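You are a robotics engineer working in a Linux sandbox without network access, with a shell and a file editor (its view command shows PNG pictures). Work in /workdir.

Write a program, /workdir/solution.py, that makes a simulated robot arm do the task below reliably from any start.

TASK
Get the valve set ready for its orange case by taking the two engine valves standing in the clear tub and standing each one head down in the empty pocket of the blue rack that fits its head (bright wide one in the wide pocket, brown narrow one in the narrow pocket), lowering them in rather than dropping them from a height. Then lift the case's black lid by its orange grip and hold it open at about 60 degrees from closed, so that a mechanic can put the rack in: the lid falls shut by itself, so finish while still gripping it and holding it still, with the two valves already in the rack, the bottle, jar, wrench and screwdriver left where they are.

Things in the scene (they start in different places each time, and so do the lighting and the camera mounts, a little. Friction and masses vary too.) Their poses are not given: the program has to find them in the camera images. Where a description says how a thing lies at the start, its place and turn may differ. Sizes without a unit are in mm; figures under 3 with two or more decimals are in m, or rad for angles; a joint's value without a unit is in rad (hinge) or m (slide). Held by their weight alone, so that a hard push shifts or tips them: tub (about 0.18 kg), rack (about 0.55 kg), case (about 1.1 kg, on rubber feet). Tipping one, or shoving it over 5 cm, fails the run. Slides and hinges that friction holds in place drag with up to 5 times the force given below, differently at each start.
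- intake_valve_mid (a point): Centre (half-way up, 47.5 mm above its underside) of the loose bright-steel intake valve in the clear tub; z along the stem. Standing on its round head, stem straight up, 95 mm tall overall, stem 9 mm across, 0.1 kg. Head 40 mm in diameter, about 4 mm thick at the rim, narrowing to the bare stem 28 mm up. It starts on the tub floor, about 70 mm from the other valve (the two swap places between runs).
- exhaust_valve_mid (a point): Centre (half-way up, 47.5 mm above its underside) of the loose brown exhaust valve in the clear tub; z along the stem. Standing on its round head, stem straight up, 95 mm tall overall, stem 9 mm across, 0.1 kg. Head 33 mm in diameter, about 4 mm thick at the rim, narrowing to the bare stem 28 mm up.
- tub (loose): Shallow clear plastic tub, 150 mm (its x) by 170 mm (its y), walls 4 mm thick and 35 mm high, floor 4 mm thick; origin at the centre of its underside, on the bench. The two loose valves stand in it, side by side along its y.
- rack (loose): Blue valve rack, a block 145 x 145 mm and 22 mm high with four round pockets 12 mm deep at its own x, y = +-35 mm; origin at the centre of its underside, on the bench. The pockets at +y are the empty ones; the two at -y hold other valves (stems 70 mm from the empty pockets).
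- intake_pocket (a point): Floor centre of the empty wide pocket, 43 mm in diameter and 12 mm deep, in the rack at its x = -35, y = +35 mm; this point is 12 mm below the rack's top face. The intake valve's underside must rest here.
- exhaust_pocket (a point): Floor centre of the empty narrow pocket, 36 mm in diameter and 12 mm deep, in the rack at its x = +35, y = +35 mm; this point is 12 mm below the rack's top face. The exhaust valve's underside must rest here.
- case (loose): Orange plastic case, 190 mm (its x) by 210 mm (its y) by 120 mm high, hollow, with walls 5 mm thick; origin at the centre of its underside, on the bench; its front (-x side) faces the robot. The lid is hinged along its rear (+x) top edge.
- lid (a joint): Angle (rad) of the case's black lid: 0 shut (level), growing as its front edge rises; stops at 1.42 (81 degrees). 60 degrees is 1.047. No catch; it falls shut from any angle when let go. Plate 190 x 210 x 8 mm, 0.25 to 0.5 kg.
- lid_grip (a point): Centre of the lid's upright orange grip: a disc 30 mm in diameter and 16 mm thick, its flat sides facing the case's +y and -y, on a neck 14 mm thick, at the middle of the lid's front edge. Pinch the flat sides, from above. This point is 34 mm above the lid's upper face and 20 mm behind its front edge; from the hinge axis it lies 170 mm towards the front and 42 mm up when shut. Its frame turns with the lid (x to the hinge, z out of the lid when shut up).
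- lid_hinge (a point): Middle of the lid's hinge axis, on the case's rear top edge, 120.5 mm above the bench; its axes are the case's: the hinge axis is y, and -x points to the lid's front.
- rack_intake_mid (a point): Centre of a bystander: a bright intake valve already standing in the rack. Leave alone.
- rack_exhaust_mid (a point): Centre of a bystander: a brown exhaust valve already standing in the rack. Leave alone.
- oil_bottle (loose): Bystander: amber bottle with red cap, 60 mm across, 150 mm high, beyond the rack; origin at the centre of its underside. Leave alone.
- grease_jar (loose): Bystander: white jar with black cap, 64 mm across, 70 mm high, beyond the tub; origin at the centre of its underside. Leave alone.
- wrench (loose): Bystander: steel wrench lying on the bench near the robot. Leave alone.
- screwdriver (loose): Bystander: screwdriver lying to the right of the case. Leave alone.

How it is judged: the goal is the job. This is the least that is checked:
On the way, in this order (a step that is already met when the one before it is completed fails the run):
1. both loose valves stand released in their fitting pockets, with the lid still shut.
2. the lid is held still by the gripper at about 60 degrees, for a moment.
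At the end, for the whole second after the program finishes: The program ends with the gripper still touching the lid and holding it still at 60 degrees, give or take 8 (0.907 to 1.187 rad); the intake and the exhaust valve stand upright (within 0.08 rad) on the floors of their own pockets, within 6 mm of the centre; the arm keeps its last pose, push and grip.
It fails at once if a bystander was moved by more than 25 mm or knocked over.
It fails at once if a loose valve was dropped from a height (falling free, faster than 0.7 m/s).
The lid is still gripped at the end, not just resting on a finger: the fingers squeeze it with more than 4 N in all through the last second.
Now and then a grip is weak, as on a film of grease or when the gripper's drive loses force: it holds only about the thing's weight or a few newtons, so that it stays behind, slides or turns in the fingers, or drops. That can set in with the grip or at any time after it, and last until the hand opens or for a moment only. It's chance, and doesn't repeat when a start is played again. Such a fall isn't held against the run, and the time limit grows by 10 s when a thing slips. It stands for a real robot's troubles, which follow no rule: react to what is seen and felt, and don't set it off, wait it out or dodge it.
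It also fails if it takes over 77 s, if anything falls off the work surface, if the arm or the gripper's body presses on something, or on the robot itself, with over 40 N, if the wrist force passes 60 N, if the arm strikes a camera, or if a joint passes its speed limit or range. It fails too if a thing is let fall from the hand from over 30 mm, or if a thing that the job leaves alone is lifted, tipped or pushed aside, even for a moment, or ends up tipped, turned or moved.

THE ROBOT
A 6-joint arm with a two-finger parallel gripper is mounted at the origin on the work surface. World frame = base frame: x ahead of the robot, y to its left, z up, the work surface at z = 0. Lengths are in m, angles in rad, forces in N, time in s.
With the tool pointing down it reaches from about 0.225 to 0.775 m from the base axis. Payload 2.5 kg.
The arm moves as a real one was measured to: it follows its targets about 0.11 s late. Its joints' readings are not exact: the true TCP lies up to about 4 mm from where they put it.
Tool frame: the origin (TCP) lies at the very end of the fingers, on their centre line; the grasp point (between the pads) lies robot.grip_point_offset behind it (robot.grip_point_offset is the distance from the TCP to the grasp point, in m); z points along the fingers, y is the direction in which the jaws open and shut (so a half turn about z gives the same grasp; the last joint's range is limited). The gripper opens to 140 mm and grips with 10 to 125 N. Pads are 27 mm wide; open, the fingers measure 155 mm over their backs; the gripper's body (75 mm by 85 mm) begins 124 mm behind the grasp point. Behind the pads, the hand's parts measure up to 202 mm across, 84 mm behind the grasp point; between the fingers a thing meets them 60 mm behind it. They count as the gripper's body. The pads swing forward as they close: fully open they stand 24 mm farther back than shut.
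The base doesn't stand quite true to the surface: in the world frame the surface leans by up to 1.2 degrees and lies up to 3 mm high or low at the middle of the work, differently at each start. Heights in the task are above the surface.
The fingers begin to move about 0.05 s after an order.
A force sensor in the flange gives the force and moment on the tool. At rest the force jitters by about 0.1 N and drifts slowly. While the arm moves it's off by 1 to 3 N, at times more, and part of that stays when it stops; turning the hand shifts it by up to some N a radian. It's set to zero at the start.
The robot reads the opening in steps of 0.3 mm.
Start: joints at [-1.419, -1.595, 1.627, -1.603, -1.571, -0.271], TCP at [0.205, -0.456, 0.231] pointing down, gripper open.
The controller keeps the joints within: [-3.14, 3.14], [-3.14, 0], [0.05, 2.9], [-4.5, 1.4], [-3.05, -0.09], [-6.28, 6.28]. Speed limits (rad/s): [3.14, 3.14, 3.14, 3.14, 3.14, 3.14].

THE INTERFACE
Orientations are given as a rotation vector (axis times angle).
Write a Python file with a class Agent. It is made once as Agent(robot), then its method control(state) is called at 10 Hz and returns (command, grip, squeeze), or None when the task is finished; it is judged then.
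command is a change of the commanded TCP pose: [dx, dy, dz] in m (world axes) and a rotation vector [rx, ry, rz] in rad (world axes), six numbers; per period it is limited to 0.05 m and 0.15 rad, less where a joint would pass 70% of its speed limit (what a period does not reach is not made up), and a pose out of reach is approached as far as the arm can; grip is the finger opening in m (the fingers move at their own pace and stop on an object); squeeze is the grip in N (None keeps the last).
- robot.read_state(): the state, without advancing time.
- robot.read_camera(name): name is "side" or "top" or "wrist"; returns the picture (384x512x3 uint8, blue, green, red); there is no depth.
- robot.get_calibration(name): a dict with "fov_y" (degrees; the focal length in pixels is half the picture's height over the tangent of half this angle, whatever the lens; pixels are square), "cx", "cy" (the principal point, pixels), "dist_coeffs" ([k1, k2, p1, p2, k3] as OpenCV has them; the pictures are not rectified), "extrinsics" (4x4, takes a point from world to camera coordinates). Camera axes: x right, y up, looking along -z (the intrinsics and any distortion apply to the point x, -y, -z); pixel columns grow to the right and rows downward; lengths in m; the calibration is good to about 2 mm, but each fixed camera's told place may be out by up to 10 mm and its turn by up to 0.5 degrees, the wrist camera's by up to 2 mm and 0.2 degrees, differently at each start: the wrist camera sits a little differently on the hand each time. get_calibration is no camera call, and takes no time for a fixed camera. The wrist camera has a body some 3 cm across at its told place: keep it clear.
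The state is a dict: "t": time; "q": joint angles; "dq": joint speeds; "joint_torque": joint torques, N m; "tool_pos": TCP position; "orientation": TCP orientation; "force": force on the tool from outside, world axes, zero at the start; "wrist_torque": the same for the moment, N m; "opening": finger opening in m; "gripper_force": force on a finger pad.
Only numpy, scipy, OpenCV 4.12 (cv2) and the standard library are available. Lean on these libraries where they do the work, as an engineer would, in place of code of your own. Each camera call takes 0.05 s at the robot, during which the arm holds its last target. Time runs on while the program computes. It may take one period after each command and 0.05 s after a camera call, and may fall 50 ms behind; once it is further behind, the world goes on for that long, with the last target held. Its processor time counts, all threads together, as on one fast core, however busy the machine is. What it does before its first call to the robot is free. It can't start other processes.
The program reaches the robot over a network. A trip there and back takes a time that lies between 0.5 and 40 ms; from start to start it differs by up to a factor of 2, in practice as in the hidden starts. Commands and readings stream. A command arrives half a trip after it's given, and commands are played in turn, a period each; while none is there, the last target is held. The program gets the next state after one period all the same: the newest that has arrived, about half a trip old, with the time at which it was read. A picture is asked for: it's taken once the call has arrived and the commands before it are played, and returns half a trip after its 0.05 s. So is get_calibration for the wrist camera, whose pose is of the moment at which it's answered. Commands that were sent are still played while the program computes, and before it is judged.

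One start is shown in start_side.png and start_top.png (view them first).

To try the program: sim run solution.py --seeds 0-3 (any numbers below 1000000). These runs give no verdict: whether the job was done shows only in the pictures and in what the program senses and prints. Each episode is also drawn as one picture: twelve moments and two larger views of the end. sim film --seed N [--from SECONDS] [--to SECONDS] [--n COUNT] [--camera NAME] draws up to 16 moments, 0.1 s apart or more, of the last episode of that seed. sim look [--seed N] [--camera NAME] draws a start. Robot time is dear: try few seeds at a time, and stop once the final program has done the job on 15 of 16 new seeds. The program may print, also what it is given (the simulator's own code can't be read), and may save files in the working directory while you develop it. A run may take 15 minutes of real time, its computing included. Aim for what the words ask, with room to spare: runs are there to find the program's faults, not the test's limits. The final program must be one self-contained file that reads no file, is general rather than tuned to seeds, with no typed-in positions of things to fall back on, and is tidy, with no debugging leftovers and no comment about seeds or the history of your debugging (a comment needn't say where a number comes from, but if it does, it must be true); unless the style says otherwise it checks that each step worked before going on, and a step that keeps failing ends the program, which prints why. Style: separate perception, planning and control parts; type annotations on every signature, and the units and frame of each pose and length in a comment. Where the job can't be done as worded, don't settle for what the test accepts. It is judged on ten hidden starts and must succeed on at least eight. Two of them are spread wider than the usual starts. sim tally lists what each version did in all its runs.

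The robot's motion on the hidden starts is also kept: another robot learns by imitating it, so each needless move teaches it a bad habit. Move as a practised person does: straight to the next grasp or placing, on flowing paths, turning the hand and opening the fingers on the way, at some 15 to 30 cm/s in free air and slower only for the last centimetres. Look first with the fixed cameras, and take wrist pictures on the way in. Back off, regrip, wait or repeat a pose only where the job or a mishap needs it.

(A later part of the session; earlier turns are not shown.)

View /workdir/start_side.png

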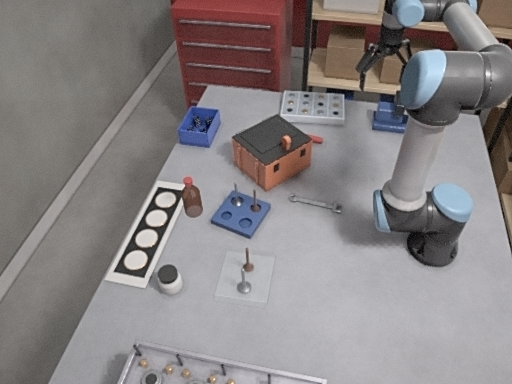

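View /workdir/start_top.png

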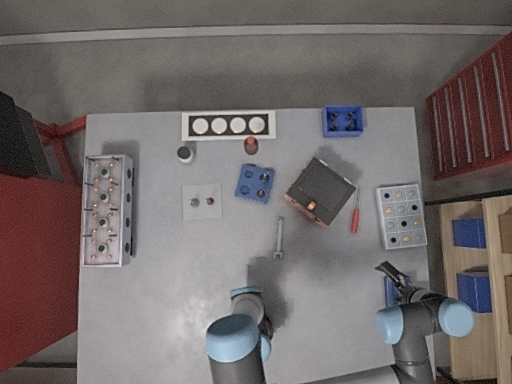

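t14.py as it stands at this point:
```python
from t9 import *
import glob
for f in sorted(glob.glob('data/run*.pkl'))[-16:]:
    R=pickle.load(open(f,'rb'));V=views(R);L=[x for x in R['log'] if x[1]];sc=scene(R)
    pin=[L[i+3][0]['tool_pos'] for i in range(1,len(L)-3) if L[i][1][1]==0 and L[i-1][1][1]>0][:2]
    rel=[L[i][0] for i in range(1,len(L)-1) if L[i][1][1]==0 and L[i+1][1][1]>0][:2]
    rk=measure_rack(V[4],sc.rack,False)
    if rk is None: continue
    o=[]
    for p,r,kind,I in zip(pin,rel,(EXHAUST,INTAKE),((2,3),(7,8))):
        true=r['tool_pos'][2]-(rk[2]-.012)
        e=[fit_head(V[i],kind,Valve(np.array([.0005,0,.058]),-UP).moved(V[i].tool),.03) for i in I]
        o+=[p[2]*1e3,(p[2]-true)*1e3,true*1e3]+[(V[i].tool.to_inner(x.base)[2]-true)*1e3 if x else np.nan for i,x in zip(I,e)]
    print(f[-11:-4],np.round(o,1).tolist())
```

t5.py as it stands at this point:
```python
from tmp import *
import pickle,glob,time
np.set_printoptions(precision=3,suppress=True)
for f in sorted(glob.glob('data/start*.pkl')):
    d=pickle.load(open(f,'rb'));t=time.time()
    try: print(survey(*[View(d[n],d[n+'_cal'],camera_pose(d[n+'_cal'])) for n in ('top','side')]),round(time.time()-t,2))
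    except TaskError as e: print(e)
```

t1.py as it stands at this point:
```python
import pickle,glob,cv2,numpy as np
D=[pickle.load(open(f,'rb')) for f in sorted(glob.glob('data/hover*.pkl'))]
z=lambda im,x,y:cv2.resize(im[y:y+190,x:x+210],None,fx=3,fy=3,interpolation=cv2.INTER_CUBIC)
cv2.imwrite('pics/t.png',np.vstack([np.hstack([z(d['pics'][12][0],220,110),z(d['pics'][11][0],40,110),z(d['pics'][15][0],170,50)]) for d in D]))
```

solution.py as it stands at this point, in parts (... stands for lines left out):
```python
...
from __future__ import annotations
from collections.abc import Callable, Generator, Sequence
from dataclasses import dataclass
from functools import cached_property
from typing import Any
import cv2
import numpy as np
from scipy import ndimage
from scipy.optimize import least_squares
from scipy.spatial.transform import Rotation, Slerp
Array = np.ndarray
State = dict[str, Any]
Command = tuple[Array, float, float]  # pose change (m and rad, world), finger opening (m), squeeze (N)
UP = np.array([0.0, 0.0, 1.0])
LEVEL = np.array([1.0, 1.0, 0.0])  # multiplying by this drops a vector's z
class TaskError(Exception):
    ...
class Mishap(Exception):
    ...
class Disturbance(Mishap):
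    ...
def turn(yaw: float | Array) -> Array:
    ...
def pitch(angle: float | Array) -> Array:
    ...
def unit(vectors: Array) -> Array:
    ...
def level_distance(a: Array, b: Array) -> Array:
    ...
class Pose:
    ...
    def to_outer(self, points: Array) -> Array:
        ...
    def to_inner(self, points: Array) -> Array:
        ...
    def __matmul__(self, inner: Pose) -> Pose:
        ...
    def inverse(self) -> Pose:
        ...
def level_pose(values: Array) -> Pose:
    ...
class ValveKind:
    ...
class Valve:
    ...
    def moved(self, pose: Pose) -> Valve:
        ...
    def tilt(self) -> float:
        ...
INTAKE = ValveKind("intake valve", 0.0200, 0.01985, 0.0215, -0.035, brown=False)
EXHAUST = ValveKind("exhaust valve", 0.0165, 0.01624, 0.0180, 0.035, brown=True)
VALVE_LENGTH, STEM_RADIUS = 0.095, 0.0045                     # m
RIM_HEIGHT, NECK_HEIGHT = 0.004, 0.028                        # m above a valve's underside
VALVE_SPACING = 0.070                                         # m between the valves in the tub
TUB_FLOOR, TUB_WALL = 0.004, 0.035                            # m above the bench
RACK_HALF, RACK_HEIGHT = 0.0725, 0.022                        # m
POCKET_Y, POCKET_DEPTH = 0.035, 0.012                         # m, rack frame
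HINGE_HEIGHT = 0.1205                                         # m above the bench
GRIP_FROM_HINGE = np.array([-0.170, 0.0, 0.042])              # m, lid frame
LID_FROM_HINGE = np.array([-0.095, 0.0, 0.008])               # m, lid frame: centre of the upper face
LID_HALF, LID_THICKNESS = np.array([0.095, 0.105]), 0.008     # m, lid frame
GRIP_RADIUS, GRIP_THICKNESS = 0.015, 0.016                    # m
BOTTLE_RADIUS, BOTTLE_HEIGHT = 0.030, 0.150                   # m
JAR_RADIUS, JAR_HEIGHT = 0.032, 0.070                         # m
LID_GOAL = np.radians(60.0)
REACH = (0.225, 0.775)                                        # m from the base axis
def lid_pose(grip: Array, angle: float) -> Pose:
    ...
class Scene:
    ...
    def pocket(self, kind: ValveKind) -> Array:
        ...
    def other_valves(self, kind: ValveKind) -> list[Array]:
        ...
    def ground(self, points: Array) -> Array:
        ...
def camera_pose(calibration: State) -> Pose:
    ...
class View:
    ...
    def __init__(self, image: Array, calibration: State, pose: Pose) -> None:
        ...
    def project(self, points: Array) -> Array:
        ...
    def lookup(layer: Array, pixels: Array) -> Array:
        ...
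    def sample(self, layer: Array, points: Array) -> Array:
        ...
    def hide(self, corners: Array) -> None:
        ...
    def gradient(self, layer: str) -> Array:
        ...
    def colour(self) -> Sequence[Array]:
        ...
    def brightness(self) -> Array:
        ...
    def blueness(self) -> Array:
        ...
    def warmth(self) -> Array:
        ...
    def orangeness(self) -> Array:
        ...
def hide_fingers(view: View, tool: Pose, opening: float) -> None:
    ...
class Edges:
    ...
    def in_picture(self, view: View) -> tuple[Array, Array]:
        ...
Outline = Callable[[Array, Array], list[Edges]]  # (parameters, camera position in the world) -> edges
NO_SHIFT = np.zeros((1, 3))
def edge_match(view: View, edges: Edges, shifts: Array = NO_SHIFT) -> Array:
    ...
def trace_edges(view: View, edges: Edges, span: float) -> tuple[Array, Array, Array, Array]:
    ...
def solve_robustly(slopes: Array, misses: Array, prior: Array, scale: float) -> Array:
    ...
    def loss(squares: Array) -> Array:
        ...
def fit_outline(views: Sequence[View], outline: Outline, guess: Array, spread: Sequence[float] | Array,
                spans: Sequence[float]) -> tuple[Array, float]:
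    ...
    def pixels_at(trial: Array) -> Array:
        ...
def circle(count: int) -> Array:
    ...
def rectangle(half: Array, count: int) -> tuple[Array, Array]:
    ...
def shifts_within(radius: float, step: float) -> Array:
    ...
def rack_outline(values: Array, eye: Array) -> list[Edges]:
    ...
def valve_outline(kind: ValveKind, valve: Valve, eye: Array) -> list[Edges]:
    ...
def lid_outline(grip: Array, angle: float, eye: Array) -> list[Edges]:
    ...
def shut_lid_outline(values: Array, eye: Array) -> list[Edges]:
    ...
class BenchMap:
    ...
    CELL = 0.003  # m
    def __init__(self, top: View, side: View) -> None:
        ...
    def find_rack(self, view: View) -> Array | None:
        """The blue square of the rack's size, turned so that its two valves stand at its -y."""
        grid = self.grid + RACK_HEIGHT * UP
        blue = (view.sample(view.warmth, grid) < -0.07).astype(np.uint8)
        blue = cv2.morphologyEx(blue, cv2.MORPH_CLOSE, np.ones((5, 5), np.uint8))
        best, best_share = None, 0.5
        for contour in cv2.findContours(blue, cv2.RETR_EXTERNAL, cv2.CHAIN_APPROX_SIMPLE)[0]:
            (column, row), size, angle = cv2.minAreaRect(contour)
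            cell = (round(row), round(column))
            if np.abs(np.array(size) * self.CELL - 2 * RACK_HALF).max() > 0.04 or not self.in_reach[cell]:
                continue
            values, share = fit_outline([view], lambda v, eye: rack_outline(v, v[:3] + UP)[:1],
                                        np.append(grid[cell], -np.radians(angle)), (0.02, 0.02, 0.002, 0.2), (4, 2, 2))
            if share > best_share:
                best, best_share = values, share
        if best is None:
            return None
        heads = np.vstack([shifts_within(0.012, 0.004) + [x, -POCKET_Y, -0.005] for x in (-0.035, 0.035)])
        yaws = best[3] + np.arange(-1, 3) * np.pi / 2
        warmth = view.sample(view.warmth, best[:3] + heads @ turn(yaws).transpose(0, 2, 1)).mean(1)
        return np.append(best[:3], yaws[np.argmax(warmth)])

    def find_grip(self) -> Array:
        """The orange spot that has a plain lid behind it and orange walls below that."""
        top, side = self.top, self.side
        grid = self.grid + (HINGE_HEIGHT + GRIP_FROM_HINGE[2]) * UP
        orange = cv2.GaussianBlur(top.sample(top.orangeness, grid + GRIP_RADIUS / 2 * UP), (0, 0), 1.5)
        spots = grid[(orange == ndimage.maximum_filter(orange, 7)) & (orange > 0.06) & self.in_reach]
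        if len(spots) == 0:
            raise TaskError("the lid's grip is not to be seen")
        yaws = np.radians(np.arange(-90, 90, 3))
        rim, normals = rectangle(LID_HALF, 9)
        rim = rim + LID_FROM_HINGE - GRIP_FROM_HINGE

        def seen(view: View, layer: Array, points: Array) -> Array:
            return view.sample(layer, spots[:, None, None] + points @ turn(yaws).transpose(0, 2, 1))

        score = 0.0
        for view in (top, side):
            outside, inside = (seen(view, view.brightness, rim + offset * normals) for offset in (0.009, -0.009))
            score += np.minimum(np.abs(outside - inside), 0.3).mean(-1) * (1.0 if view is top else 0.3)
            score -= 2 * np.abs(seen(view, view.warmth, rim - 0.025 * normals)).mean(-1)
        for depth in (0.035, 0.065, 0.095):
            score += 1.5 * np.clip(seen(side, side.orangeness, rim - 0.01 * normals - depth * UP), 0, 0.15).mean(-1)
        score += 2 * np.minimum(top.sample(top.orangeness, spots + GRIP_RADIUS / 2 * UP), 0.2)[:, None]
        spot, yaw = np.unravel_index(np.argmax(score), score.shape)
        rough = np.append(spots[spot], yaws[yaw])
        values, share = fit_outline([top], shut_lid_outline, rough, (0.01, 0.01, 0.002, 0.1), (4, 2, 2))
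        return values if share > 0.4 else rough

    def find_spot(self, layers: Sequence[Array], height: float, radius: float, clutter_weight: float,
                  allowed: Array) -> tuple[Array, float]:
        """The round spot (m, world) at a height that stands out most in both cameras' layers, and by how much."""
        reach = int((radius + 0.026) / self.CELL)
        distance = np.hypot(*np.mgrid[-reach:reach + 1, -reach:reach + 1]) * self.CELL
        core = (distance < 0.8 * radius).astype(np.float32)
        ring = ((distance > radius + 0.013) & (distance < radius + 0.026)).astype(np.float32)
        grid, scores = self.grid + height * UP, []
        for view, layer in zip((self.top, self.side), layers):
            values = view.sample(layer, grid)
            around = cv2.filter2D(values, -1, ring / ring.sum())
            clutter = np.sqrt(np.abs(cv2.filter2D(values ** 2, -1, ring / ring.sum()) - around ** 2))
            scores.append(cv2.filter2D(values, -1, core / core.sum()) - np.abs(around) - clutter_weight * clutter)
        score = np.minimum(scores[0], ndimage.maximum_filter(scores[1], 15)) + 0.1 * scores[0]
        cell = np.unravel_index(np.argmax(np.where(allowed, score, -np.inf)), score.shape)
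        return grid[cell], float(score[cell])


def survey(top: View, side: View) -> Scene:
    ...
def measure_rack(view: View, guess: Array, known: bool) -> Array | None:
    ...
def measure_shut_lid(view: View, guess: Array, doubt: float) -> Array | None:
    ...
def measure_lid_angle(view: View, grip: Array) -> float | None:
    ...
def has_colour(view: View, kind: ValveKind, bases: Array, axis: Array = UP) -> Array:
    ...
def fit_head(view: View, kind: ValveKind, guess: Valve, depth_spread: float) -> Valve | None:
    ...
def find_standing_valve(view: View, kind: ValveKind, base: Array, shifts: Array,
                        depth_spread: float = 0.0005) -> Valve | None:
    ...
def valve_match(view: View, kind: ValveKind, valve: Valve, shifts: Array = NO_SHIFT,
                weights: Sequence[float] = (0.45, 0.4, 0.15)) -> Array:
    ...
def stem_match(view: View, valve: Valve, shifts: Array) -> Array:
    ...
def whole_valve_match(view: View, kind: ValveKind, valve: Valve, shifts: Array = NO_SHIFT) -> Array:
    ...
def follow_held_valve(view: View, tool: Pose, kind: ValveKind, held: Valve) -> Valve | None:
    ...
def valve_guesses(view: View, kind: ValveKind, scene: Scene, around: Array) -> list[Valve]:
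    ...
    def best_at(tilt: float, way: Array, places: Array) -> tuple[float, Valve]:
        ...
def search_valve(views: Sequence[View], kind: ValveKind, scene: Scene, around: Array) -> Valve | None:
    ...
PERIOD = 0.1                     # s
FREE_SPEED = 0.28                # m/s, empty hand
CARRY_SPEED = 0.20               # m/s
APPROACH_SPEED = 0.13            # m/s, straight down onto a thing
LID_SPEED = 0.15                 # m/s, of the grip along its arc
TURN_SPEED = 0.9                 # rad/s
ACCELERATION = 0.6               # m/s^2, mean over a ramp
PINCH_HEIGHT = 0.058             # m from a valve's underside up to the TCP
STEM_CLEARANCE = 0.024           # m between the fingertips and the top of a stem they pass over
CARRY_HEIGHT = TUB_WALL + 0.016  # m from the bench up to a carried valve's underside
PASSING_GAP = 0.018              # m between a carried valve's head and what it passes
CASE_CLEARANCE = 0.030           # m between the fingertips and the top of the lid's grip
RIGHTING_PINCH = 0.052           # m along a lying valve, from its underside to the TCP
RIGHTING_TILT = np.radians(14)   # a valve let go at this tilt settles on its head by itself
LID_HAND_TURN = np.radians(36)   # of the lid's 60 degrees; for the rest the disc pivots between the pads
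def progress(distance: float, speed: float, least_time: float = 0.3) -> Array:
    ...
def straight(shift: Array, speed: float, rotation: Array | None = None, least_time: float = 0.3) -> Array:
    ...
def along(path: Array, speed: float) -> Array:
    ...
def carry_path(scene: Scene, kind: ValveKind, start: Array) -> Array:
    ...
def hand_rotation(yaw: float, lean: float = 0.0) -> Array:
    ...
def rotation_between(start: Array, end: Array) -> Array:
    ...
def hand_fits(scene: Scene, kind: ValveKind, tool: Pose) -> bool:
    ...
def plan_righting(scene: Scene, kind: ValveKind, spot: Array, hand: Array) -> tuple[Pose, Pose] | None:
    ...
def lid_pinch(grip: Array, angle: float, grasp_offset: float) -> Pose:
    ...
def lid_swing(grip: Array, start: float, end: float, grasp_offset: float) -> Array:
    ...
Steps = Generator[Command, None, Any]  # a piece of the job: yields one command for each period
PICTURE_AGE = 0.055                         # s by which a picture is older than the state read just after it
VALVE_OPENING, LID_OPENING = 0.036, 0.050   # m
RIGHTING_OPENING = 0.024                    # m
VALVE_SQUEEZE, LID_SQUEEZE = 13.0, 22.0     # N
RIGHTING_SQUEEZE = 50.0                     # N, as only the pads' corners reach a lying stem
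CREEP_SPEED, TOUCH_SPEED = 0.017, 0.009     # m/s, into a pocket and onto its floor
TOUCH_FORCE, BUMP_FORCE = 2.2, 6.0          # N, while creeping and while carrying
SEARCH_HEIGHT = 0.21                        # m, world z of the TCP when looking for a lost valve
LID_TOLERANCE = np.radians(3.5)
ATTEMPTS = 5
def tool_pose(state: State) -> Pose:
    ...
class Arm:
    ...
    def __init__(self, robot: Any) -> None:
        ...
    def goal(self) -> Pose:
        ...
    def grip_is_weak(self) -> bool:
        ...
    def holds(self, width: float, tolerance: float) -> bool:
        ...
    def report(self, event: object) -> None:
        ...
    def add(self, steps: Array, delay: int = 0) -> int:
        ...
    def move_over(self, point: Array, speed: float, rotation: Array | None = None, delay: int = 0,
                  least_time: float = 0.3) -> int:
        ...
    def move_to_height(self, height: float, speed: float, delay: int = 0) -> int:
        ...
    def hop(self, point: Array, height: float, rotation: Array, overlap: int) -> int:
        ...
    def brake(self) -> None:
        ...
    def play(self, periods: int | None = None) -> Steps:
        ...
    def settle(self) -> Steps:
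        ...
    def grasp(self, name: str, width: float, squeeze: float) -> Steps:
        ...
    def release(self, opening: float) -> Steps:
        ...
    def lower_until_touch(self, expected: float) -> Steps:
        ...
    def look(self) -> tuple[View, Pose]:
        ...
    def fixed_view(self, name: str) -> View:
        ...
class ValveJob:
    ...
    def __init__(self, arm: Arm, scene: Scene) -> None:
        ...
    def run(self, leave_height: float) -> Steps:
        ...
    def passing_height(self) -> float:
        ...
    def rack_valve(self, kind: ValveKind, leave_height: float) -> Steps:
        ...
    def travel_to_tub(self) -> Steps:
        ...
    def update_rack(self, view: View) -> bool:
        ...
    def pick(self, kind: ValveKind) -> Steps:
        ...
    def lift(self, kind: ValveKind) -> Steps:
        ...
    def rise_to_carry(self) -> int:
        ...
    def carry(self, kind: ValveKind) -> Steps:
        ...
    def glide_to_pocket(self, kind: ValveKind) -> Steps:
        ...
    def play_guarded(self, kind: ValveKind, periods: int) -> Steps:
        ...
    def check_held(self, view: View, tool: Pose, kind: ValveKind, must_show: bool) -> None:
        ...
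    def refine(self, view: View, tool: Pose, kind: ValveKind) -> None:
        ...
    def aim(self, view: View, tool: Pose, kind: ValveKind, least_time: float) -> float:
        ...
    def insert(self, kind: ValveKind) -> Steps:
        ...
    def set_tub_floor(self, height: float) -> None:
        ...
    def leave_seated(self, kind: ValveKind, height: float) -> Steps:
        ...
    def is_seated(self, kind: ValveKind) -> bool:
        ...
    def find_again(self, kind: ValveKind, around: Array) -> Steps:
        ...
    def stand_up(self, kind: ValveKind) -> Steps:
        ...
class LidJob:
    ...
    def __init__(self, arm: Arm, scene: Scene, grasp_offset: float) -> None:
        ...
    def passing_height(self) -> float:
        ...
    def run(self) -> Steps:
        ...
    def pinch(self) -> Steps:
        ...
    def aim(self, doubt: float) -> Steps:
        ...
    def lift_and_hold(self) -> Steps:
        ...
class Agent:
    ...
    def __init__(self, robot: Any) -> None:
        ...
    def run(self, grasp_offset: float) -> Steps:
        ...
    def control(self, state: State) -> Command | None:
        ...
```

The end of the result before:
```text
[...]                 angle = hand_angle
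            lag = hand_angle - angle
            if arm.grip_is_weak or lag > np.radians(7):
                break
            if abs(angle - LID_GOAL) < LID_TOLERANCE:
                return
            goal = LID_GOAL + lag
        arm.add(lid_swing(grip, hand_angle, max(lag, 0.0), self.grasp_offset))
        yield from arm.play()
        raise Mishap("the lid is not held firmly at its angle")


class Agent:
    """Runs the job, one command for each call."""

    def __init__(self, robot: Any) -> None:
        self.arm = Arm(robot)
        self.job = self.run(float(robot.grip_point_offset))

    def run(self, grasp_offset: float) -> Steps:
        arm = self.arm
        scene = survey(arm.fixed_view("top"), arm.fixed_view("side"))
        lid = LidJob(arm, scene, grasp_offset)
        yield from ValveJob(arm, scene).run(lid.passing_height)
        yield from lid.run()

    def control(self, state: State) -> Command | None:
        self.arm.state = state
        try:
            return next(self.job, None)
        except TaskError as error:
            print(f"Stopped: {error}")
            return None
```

```bash
cd /workdir && cat > ds.py <<'E'
from solution import *
import pickle,glob
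np.set_printoptions(precision=3,suppress=True,linewidth=200)
def starts():
    seen=set()
    S=[{n:(im,c) for n,im,c in pickle.load(open(f,'rb'))['fixed'][:2]} for f in sorted(glob.glob('data/run*.pkl'))]+[{n:(d[n],d[n+'_cal']) for n in ('top','side')} for d in (pickle.load(open(f,'rb')) for f in sorted(glob.glob('data/start*.pkl')))]
    for d in S:
        k=d['top'][1]['extrinsics'].tobytes()
        if k in seen: continue
        seen.add(k);yield [View(*d[n],camera_pose(d[n][1])) for n in ('top','side')]
E
cat > t16.py <<'E'
from ds import *
ims=[]
for i,V in enumerate(starts()):
    b=BenchMap(*V);r=b.find_rack(V[0])
    if r is None: print(i,'side');r=b.find_rack(V[1])
    r[3]=(r[3]+np.pi/4)%(np.pi/2)-np.pi/4
    t=np.arange(-.1,.1,.002);g=np.stack(np.meshgrid(t,t,[0.],indexing='ij'),-1)[:,:,0]
    row=[cv2.remap(v.image,v.project(level_pose(r).to_outer(g)).astype(np.float32),None,cv2.INTER_CUBIC) for v in V]
    im=np.hstack(row);cv2.putText(im,str(i),(2,12),0,.4,(0,0,255));ims.append(im)
while len(ims)%8: ims.append(ims[0]*0)
cv2.imwrite('pics/t.png',np.vstack([np.hstack(ims[i:i+8]) for i in range(0,len(ims),8)]))
E
python3 t16.py
```

View /workdir/pics/t.png

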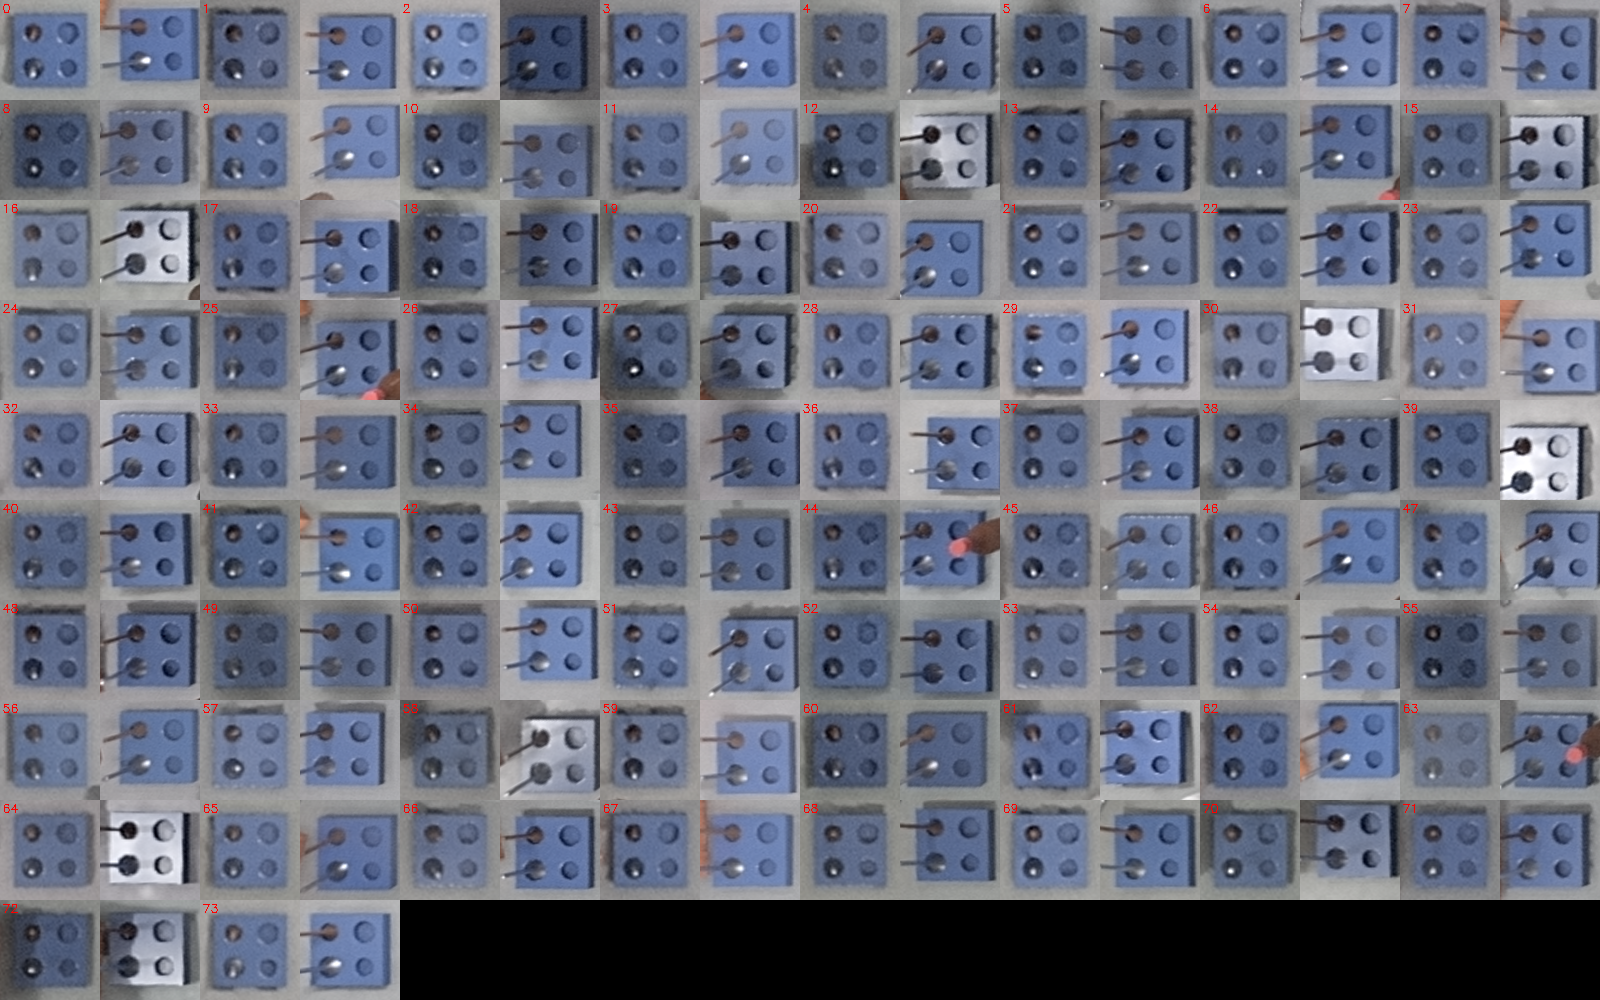

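```bash
cd /workdir && cat > t16.py <<'E'
from ds import *
M=[]
for i,V in enumerate(starts()):
    b=BenchMap(*V)
    for v in V:
        r=b.find_rack(v)
        if r is None: continue
        r[3]=(r[3]+np.pi/4)%(np.pi/2)-np.pi/4
        yaws=r[3]+np.arange(4)*np.pi/2
        def s(layer,x): return v.sample(layer,r[:3]+(shifts_within(.012,.004)+[x,-POCKET_Y,-.005])@turn(yaws).transpose(0,2,1))
        c=[s(v.warmth,-.035).mean(1)+s(v.warmth,.035).mean(1), -s(v.blueness,-.035).mean(1)-s(v.blueness,.035).mean(1), s(v.warmth,-.035).mean(1),-s(v.blueness,-.035).mean(1),
          -s(v.blueness,-.035).mean(1)-.5*s(v.blueness,.035).mean(1)]
        M.append([v is V[0]]+[k[0]-k[1:].max() for k in c])
M=np.array(M,float)
for t in (1,0):
    m=M[M[:,0]==t][:,1:];print(len(m));print(np.sort(m,0)[:4],np.median(m,0))
E
python3 t16.py
```

```text
74
[[-0.006  0.084  0.023  0.046  0.108]
 [-0.003  0.105  0.026  0.049  0.109]
 [ 0.018  0.107  0.028  0.052  0.123]
 [ 0.018  0.114  0.028  0.059  0.123]] [0.054 0.161 0.064 0.108 0.183]
66
[[ 0.012  0.043 -0.032 -0.039  0.078]
 [ 0.021  0.093 -0.017 -0.015  0.083]
 [ 0.039  0.095 -0.014 -0.008  0.087]
 [ 0.04   0.099 -0.011  0.011  0.088]] [0.084 0.188 0.033 0.067 0.152]
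```

```bash
cd /workdir && python3 - <<'E'
s=open('solution.py').read()
old=s[s.index("        heads = np.vstack([shifts_within(0.012, 0.004) + [x, -POCKET_Y"):s.index("    def find_grip")]
new='''        yaws = best[3] + np.arange(-1, 3) * np.pi / 2
        heads = [(shifts_within(0.012, 0.004) + [x, -POCKET_Y, -0.005]) @ turn(yaws).transpose(0, 2, 1)
                 for x in (-0.035, 0.035)]
        brown, steel = (view.sample(view.blueness, best[:3] + head).mean(1) for head in heads)
        return np.append(best[:3], yaws[np.argmin(brown + 0.5 * steel)])  # steel mirrors some of the rack's blue

'''
s=s.replace(old,new)
open('solution.py','w').write(s)
E
cat > t17.py <<'E'
from ds import *
ims=[]
for i,V in enumerate(starts()):
    if i not in (39,12,30,58,64,16): continue
    g=BenchMap(*V).find_grip();print(i,g)
    row=[]
    for v in V:
        im=v.image.copy();c=v.project(lid_pose(g,0).to_outer(LID_FROM_HINGE)).astype(int)
        im=cv2.resize(im,None,fx=3,fy=3,interpolation=cv2.INTER_CUBIC)
        for p in v.project(shut_lid_outline(g,v.pose.position)[0].points): cv2.circle(im,tuple(np.round(p*3+1).astype(int)),1,(0,255,0))
        row.append(cv2.getRectSubPix(im,(400,400),(float(c[0]*3),float(c[1]*3+30))))
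    ims.append(np.hstack(row))
cv2.imwrite('pics/t.png',np.vstack([np.hstack(ims[i:i+2]) for i in range(0,6,2)]))
E
python3 t17.py
```

View /workdir/pics/t.png

```text
12 [ 0.512 -0.144  0.162  0.321]
16 [ 0.481 -0.279  0.162 -0.384]
30 [ 0.5   -0.192  0.163 -0.004]
39 [ 0.505 -0.233  0.162 -0.154]
58 [ 0.466 -0.285  0.163  0.172]
64 [ 0.433 -0.335  0.163  0.226]
```

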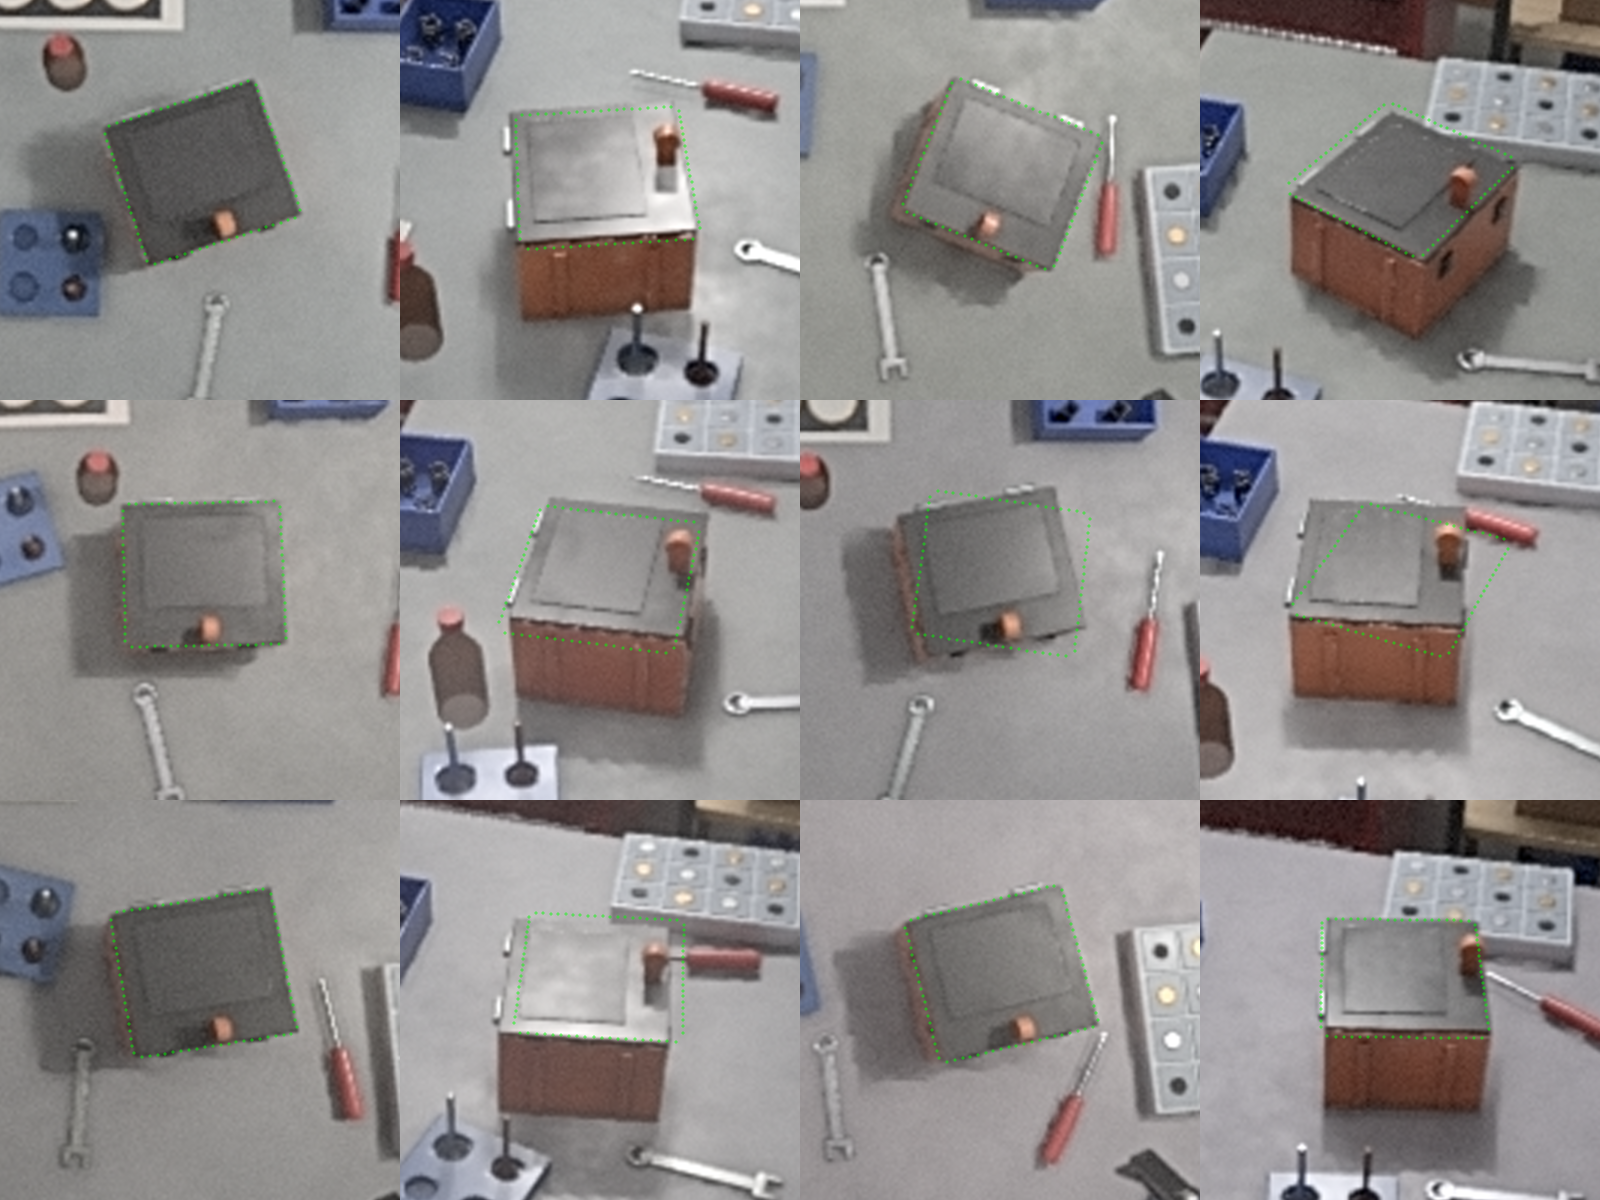

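```bash
cd /workdir && python3 - <<'E'
s=open('solution.py').read()
old=s[s.index("        spot, yaw = np.unravel_index(np.argmax(score), score.shape)"):s.index("    def find_spot")]
new='''        spot = spots[np.argmax(score.max(1))]
        shifts = shifts_within(0.009, 0.003)
        match = np.array([edge_match(top, shut_lid_outline(np.append(spot, yaw), top.pose.position)[0], shifts)
                          for yaw in yaws])
        yaw, shift = np.unravel_index(np.argmax(match), match.shape)
        rough = np.append(spot + shifts[shift], yaws[yaw])
        values, share = fit_outline([top], shut_lid_outline, rough, (0.01, 0.01, 0.002, 0.1), (3, 2, 2))
        return values if share > 0.4 else rough

'''
open('old.py','w').write(s)
s=s.replace(old,new)
open('solution.py','w').write(s)
open('tmp.py','w').write(s.replace("        rough = np.append(spot + shifts[shift]","        m=match.max(1);DBG[:]=[m.max(),m[np.abs(yaws-yaws[yaw])>.2].max()]\n        rough = np.append(spot + shifts[shift]")+"\nDBG=[]\n")
E
cat > t17.py <<'E'
from ds import *
import old,tmp,time
for i,V in enumerate(starts()):
    t=time.process_time();g=tmp.BenchMap(*V).find_grip();t=time.process_time()-t;h=old.BenchMap(*V).find_grip()
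    print(i,g,g-h,np.array(tmp.DBG),round(t,2))
E
python3 t17.py
```

```text
0 [ 0.422 -0.236  0.163  0.001] [-0.  0. -0.  0.] [0.929 0.465] 0.12
1 [ 0.541 -0.129  0.162 -0.008] [-0.     0.    -0.    -0.001] [0.945 0.45 ] 0.1
2 [ 0.487 -0.274  0.162 -0.219] [-0.    -0.    -0.     0.001] [0.925 0.484] 0.1
3 [ 0.485 -0.222  0.161 -0.089] [-0.     0.     0.    -0.001] [0.968 0.57 ] 0.09
4 [ 0.52  -0.279  0.163 -0.209] [-0.    -0.    -0.     0.001] [0.869 0.461] 0.1
5 [ 0.471 -0.143  0.163 -0.228] [-0.    -0.     0.     0.002] [0.839 0.52 ] 0.11
6 [ 0.443 -0.231  0.162 -0.737] [ 0.     0.     0.    -0.002] [0.982 0.503] 0.1
7 [ 0.443 -0.246  0.162 -0.209] [ 0.  0. -0. -0.] [0.904 0.422] 0.1
8 [ 0.402 -0.227  0.162  0.013] [-0.    -0.    -0.     0.001] [0.98  0.479] 0.11
9 [ 0.469 -0.32   0.163 -0.238] [-0.    -0.    -0.     0.001] [0.906 0.495] 0.09
10 [ 0.414 -0.204  0.162  0.356] [-0.     0.     0.    -0.001] [0.925 0.49 ] 0.1
11 [ 0.501 -0.204  0.162  0.042] [-0.  0.  0. -0.] [0.981 0.45 ] 0.09
12 [ 0.512 -0.144  0.162  0.322] [ 0.    -0.     0.     0.001] [0.952 0.442] 0.1
13 [ 0.444 -0.253  0.163 -0.183] [-0.    -0.     0.     0.004] [0.74  0.393] 0.09
14 [ 0.494 -0.275  0.163  0.203] [-0.    -0.    -0.     0.001] [0.933 0.506] 0.1
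15 [ 0.465 -0.269  0.163  0.135] [-0. -0. -0.  0.] [0.824 0.453] 0.09
16 [ 0.481 -0.279  0.162 -0.384] [ 0. -0. -0.  0.] [0.804 0.524] 0.09
17 [ 0.492 -0.226  0.163 -0.086] [ 0. -0. -0.  0.] [0.955 0.452] 0.1
18 [ 0.476 -0.209  0.162  0.146] [ 0.    -0.     0.     0.001] [0.888 0.419] 0.11
19 [ 0.468 -0.173  0.164 -0.142] [-0.    -0.     0.     0.001] [0.971 0.433] 0.1
20 [ 0.496 -0.155  0.162  0.372] [-0. -0.  0. -0.] [0.912 0.435] 0.11
21 [ 0.511 -0.327  0.163  0.438] [-0. -0. -0. -0.] [0.975 0.482] 0.09
22 [ 0.389 -0.311  0.163  0.035] [-0. -0. -0.  0.] [0.716 0.441] 0.1
23 [ 0.43  -0.286  0.163 -0.623] [-0.    -0.    -0.     0.001] [0.942 0.504] 0.1
24 [ 0.509 -0.279  0.163  0.134] [ 0.    -0.    -0.     0.001] [0.766 0.431] 0.1
25 [ 0.42  -0.246  0.162  0.297] [-0.    -0.    -0.     0.002] [0.89  0.453] 0.1
26 [ 0.456 -0.309  0.163  0.622] [ 0.    -0.    -0.     0.001] [0.807 0.415] 0.11
27 [ 0.56  -0.161  0.163  0.591] [ 0.    -0.    -0.     0.001] [0.781 0.46 ] 0.09
28 [ 0.449 -0.343  0.163  0.396] [-0.    -0.    -0.     0.001] [0.629 0.402] 0.11
29 [ 0.456 -0.234  0.161 -0.33 ] [ 0. -0. -0.  0.] [0.914 0.512] 0.1
30 [ 0.5   -0.192  0.163  0.   ] [ 0.    -0.    -0.     0.004] [0.77  0.507] 0.09
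31 [ 0.483 -0.267  0.162 -0.259] [ 0.  0. -0.  0.] [0.817 0.407] 0.08
32 [ 0.477 -0.241  0.161  0.503] [-0.    -0.    -0.     0.001] [0.851 0.53 ] 0.1
33 [ 0.489 -0.299  0.162  0.064] [-0.    -0.     0.     0.001] [1.    0.454] 0.09
34 [ 0.543 -0.111  0.163 -0.27 ] [-0.    -0.    -0.     0.002] [0.766 0.439] 0.09
35 [ 0.499 -0.19   0.163 -0.2  ] [-0.     0.     0.    -0.001] [0.838 0.568] 0.1
36 [ 0.394 -0.321  0.164  0.242] [-0.    -0.    -0.     0.001] [0.844 0.424] 0.1
37 [ 0.5   -0.268  0.163 -0.194] [ 0.    -0.    -0.     0.001] [0.702 0.43 ] 0.09
38 [ 0.471 -0.287  0.163 -0.54 ] [-0. -0. -0.  0.] [0.833 0.447] 0.07
39 [ 0.507 -0.245  0.163  0.188] [ 0.002 -0.012  0.001  0.342] [0.779 0.459] 0.08
40 [ 0.511 -0.294  0.163  0.272] [ 0.    -0.    -0.     0.002] [0.973 0.423] 0.07
41 [ 0.455 -0.251  0.163 -0.65 ] [ 0.     0.     0.    -0.001] [0.726 0.504] 0.07
42 [ 0.465 -0.178  0.163 -0.082] [ 0.    -0.    -0.     0.001] [0.887 0.434] 0.08
43 [ 0.42  -0.286  0.163 -0.55 ] [ 0. -0. -0. -0.] [0.709 0.418] 0.08
44 [ 0.433 -0.201  0.163 -0.761] [-0.    -0.     0.     0.001] [0.959 0.534] 0.08
45 [ 0.477 -0.213  0.162 -0.283] [ 0.    -0.     0.     0.001] [0.789 0.446] 0.08
46 [ 0.462 -0.308  0.163 -0.154] [ 0.  0. -0. -0.] [0.932 0.488] 0.08
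47 [ 0.481 -0.128  0.163  0.221] [ 0. -0.  0.  0.] [0.991 0.478] 0.08
48 [ 0.57  -0.225  0.162  0.242] [ 0.    -0.    -0.     0.001] [0.867 0.507] 0.08
49 [ 0.469 -0.222  0.162 -0.302] [ 0.001 -0.     0.     0.001] [0.662 0.499] 0.06
50 [ 0.446 -0.315  0.162 -0.087] [ 0.  0. -0. -0.] [0.812 0.448] 0.08
51 [ 0.456 -0.165  0.163 -0.373] [ 0.  0. -0. -0.] [0.926 0.479] 0.07
52 [ 0.502 -0.274  0.162  0.367] [ 0.    -0.    -0.     0.001] [0.811 0.434] 0.08
53 [ 0.511 -0.261  0.163  0.262] [ 0.    -0.    -0.     0.001] [0.961 0.468] 0.07
54 [ 0.493 -0.308  0.163  0.279] [ 0.    -0.    -0.     0.001] [0.853 0.474] 0.08
55 [ 0.419 -0.345  0.162  0.208] [-0. -0. -0.  0.] [0.862 0.447] 0.08
56 [ 0.393 -0.317  0.163 -0.128] [-0.    -0.    -0.     0.002] [0.982 0.536] 0.08
57 [ 0.489 -0.118  0.163  0.035] [ 0.    -0.    -0.     0.001] [0.866 0.455] 0.06
58 [ 0.467 -0.285  0.163  0.172] [ 0. -0. -0. -0.] [0.853 0.453] 0.07
59 [ 0.456 -0.198  0.162 -0.292] [ 0.  0. -0. -0.] [0.899 0.449] 0.07
60 [ 0.424 -0.253  0.163  0.378] [-0.     0.     0.    -0.001] [0.916 0.525] 0.07
61 [ 0.421 -0.095  0.162 -0.072] [-0.    -0.    -0.    -0.001] [0.731 0.37 ] 0.08
62 [ 0.495 -0.293  0.164  0.23 ] [ 0. -0. -0.  0.] [0.843 0.451] 0.07
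63 [ 0.399 -0.222  0.162 -0.136] [ 0.    -0.    -0.     0.001] [0.783 0.455] 0.06
64 [ 0.433 -0.335  0.163  0.226] [-0. -0. -0. -0.] [0.779 0.477] 0.08
65 [ 0.44  -0.21   0.163 -0.585] [ 0. -0. -0.  0.] [0.905 0.396] 0.06
66 [ 0.477 -0.119  0.162  0.399] [ 0.    -0.    -0.     0.001] [0.885 0.471] 0.08
67 [ 0.459 -0.155  0.163  0.257] [0. 0. 0. 0.] [0.924 0.507] 0.08
68 [ 0.458 -0.26   0.162 -0.131] [-0. -0. -0. -0.] [0.849 0.464] 0.06
69 [ 0.464 -0.303  0.163 -0.159] [ 0.    -0.    -0.     0.001] [0.819 0.435] 0.06
70 [ 0.414 -0.288  0.163 -0.014] [ 0.    -0.    -0.     0.001] [0.786 0.445] 0.07
71 [ 0.409 -0.229  0.162 -0.092] [-0. -0. -0.  0.] [0.873 0.4  ] 0.07
72 [ 0.457 -0.229  0.163  0.059] [-0.    -0.    -0.     0.002] [0.867 0.381] 0.07
73 [ 0.422 -0.343  0.163  0.386] [-0. -0. -0. -0.] [0.906 0.457] 0.07
```

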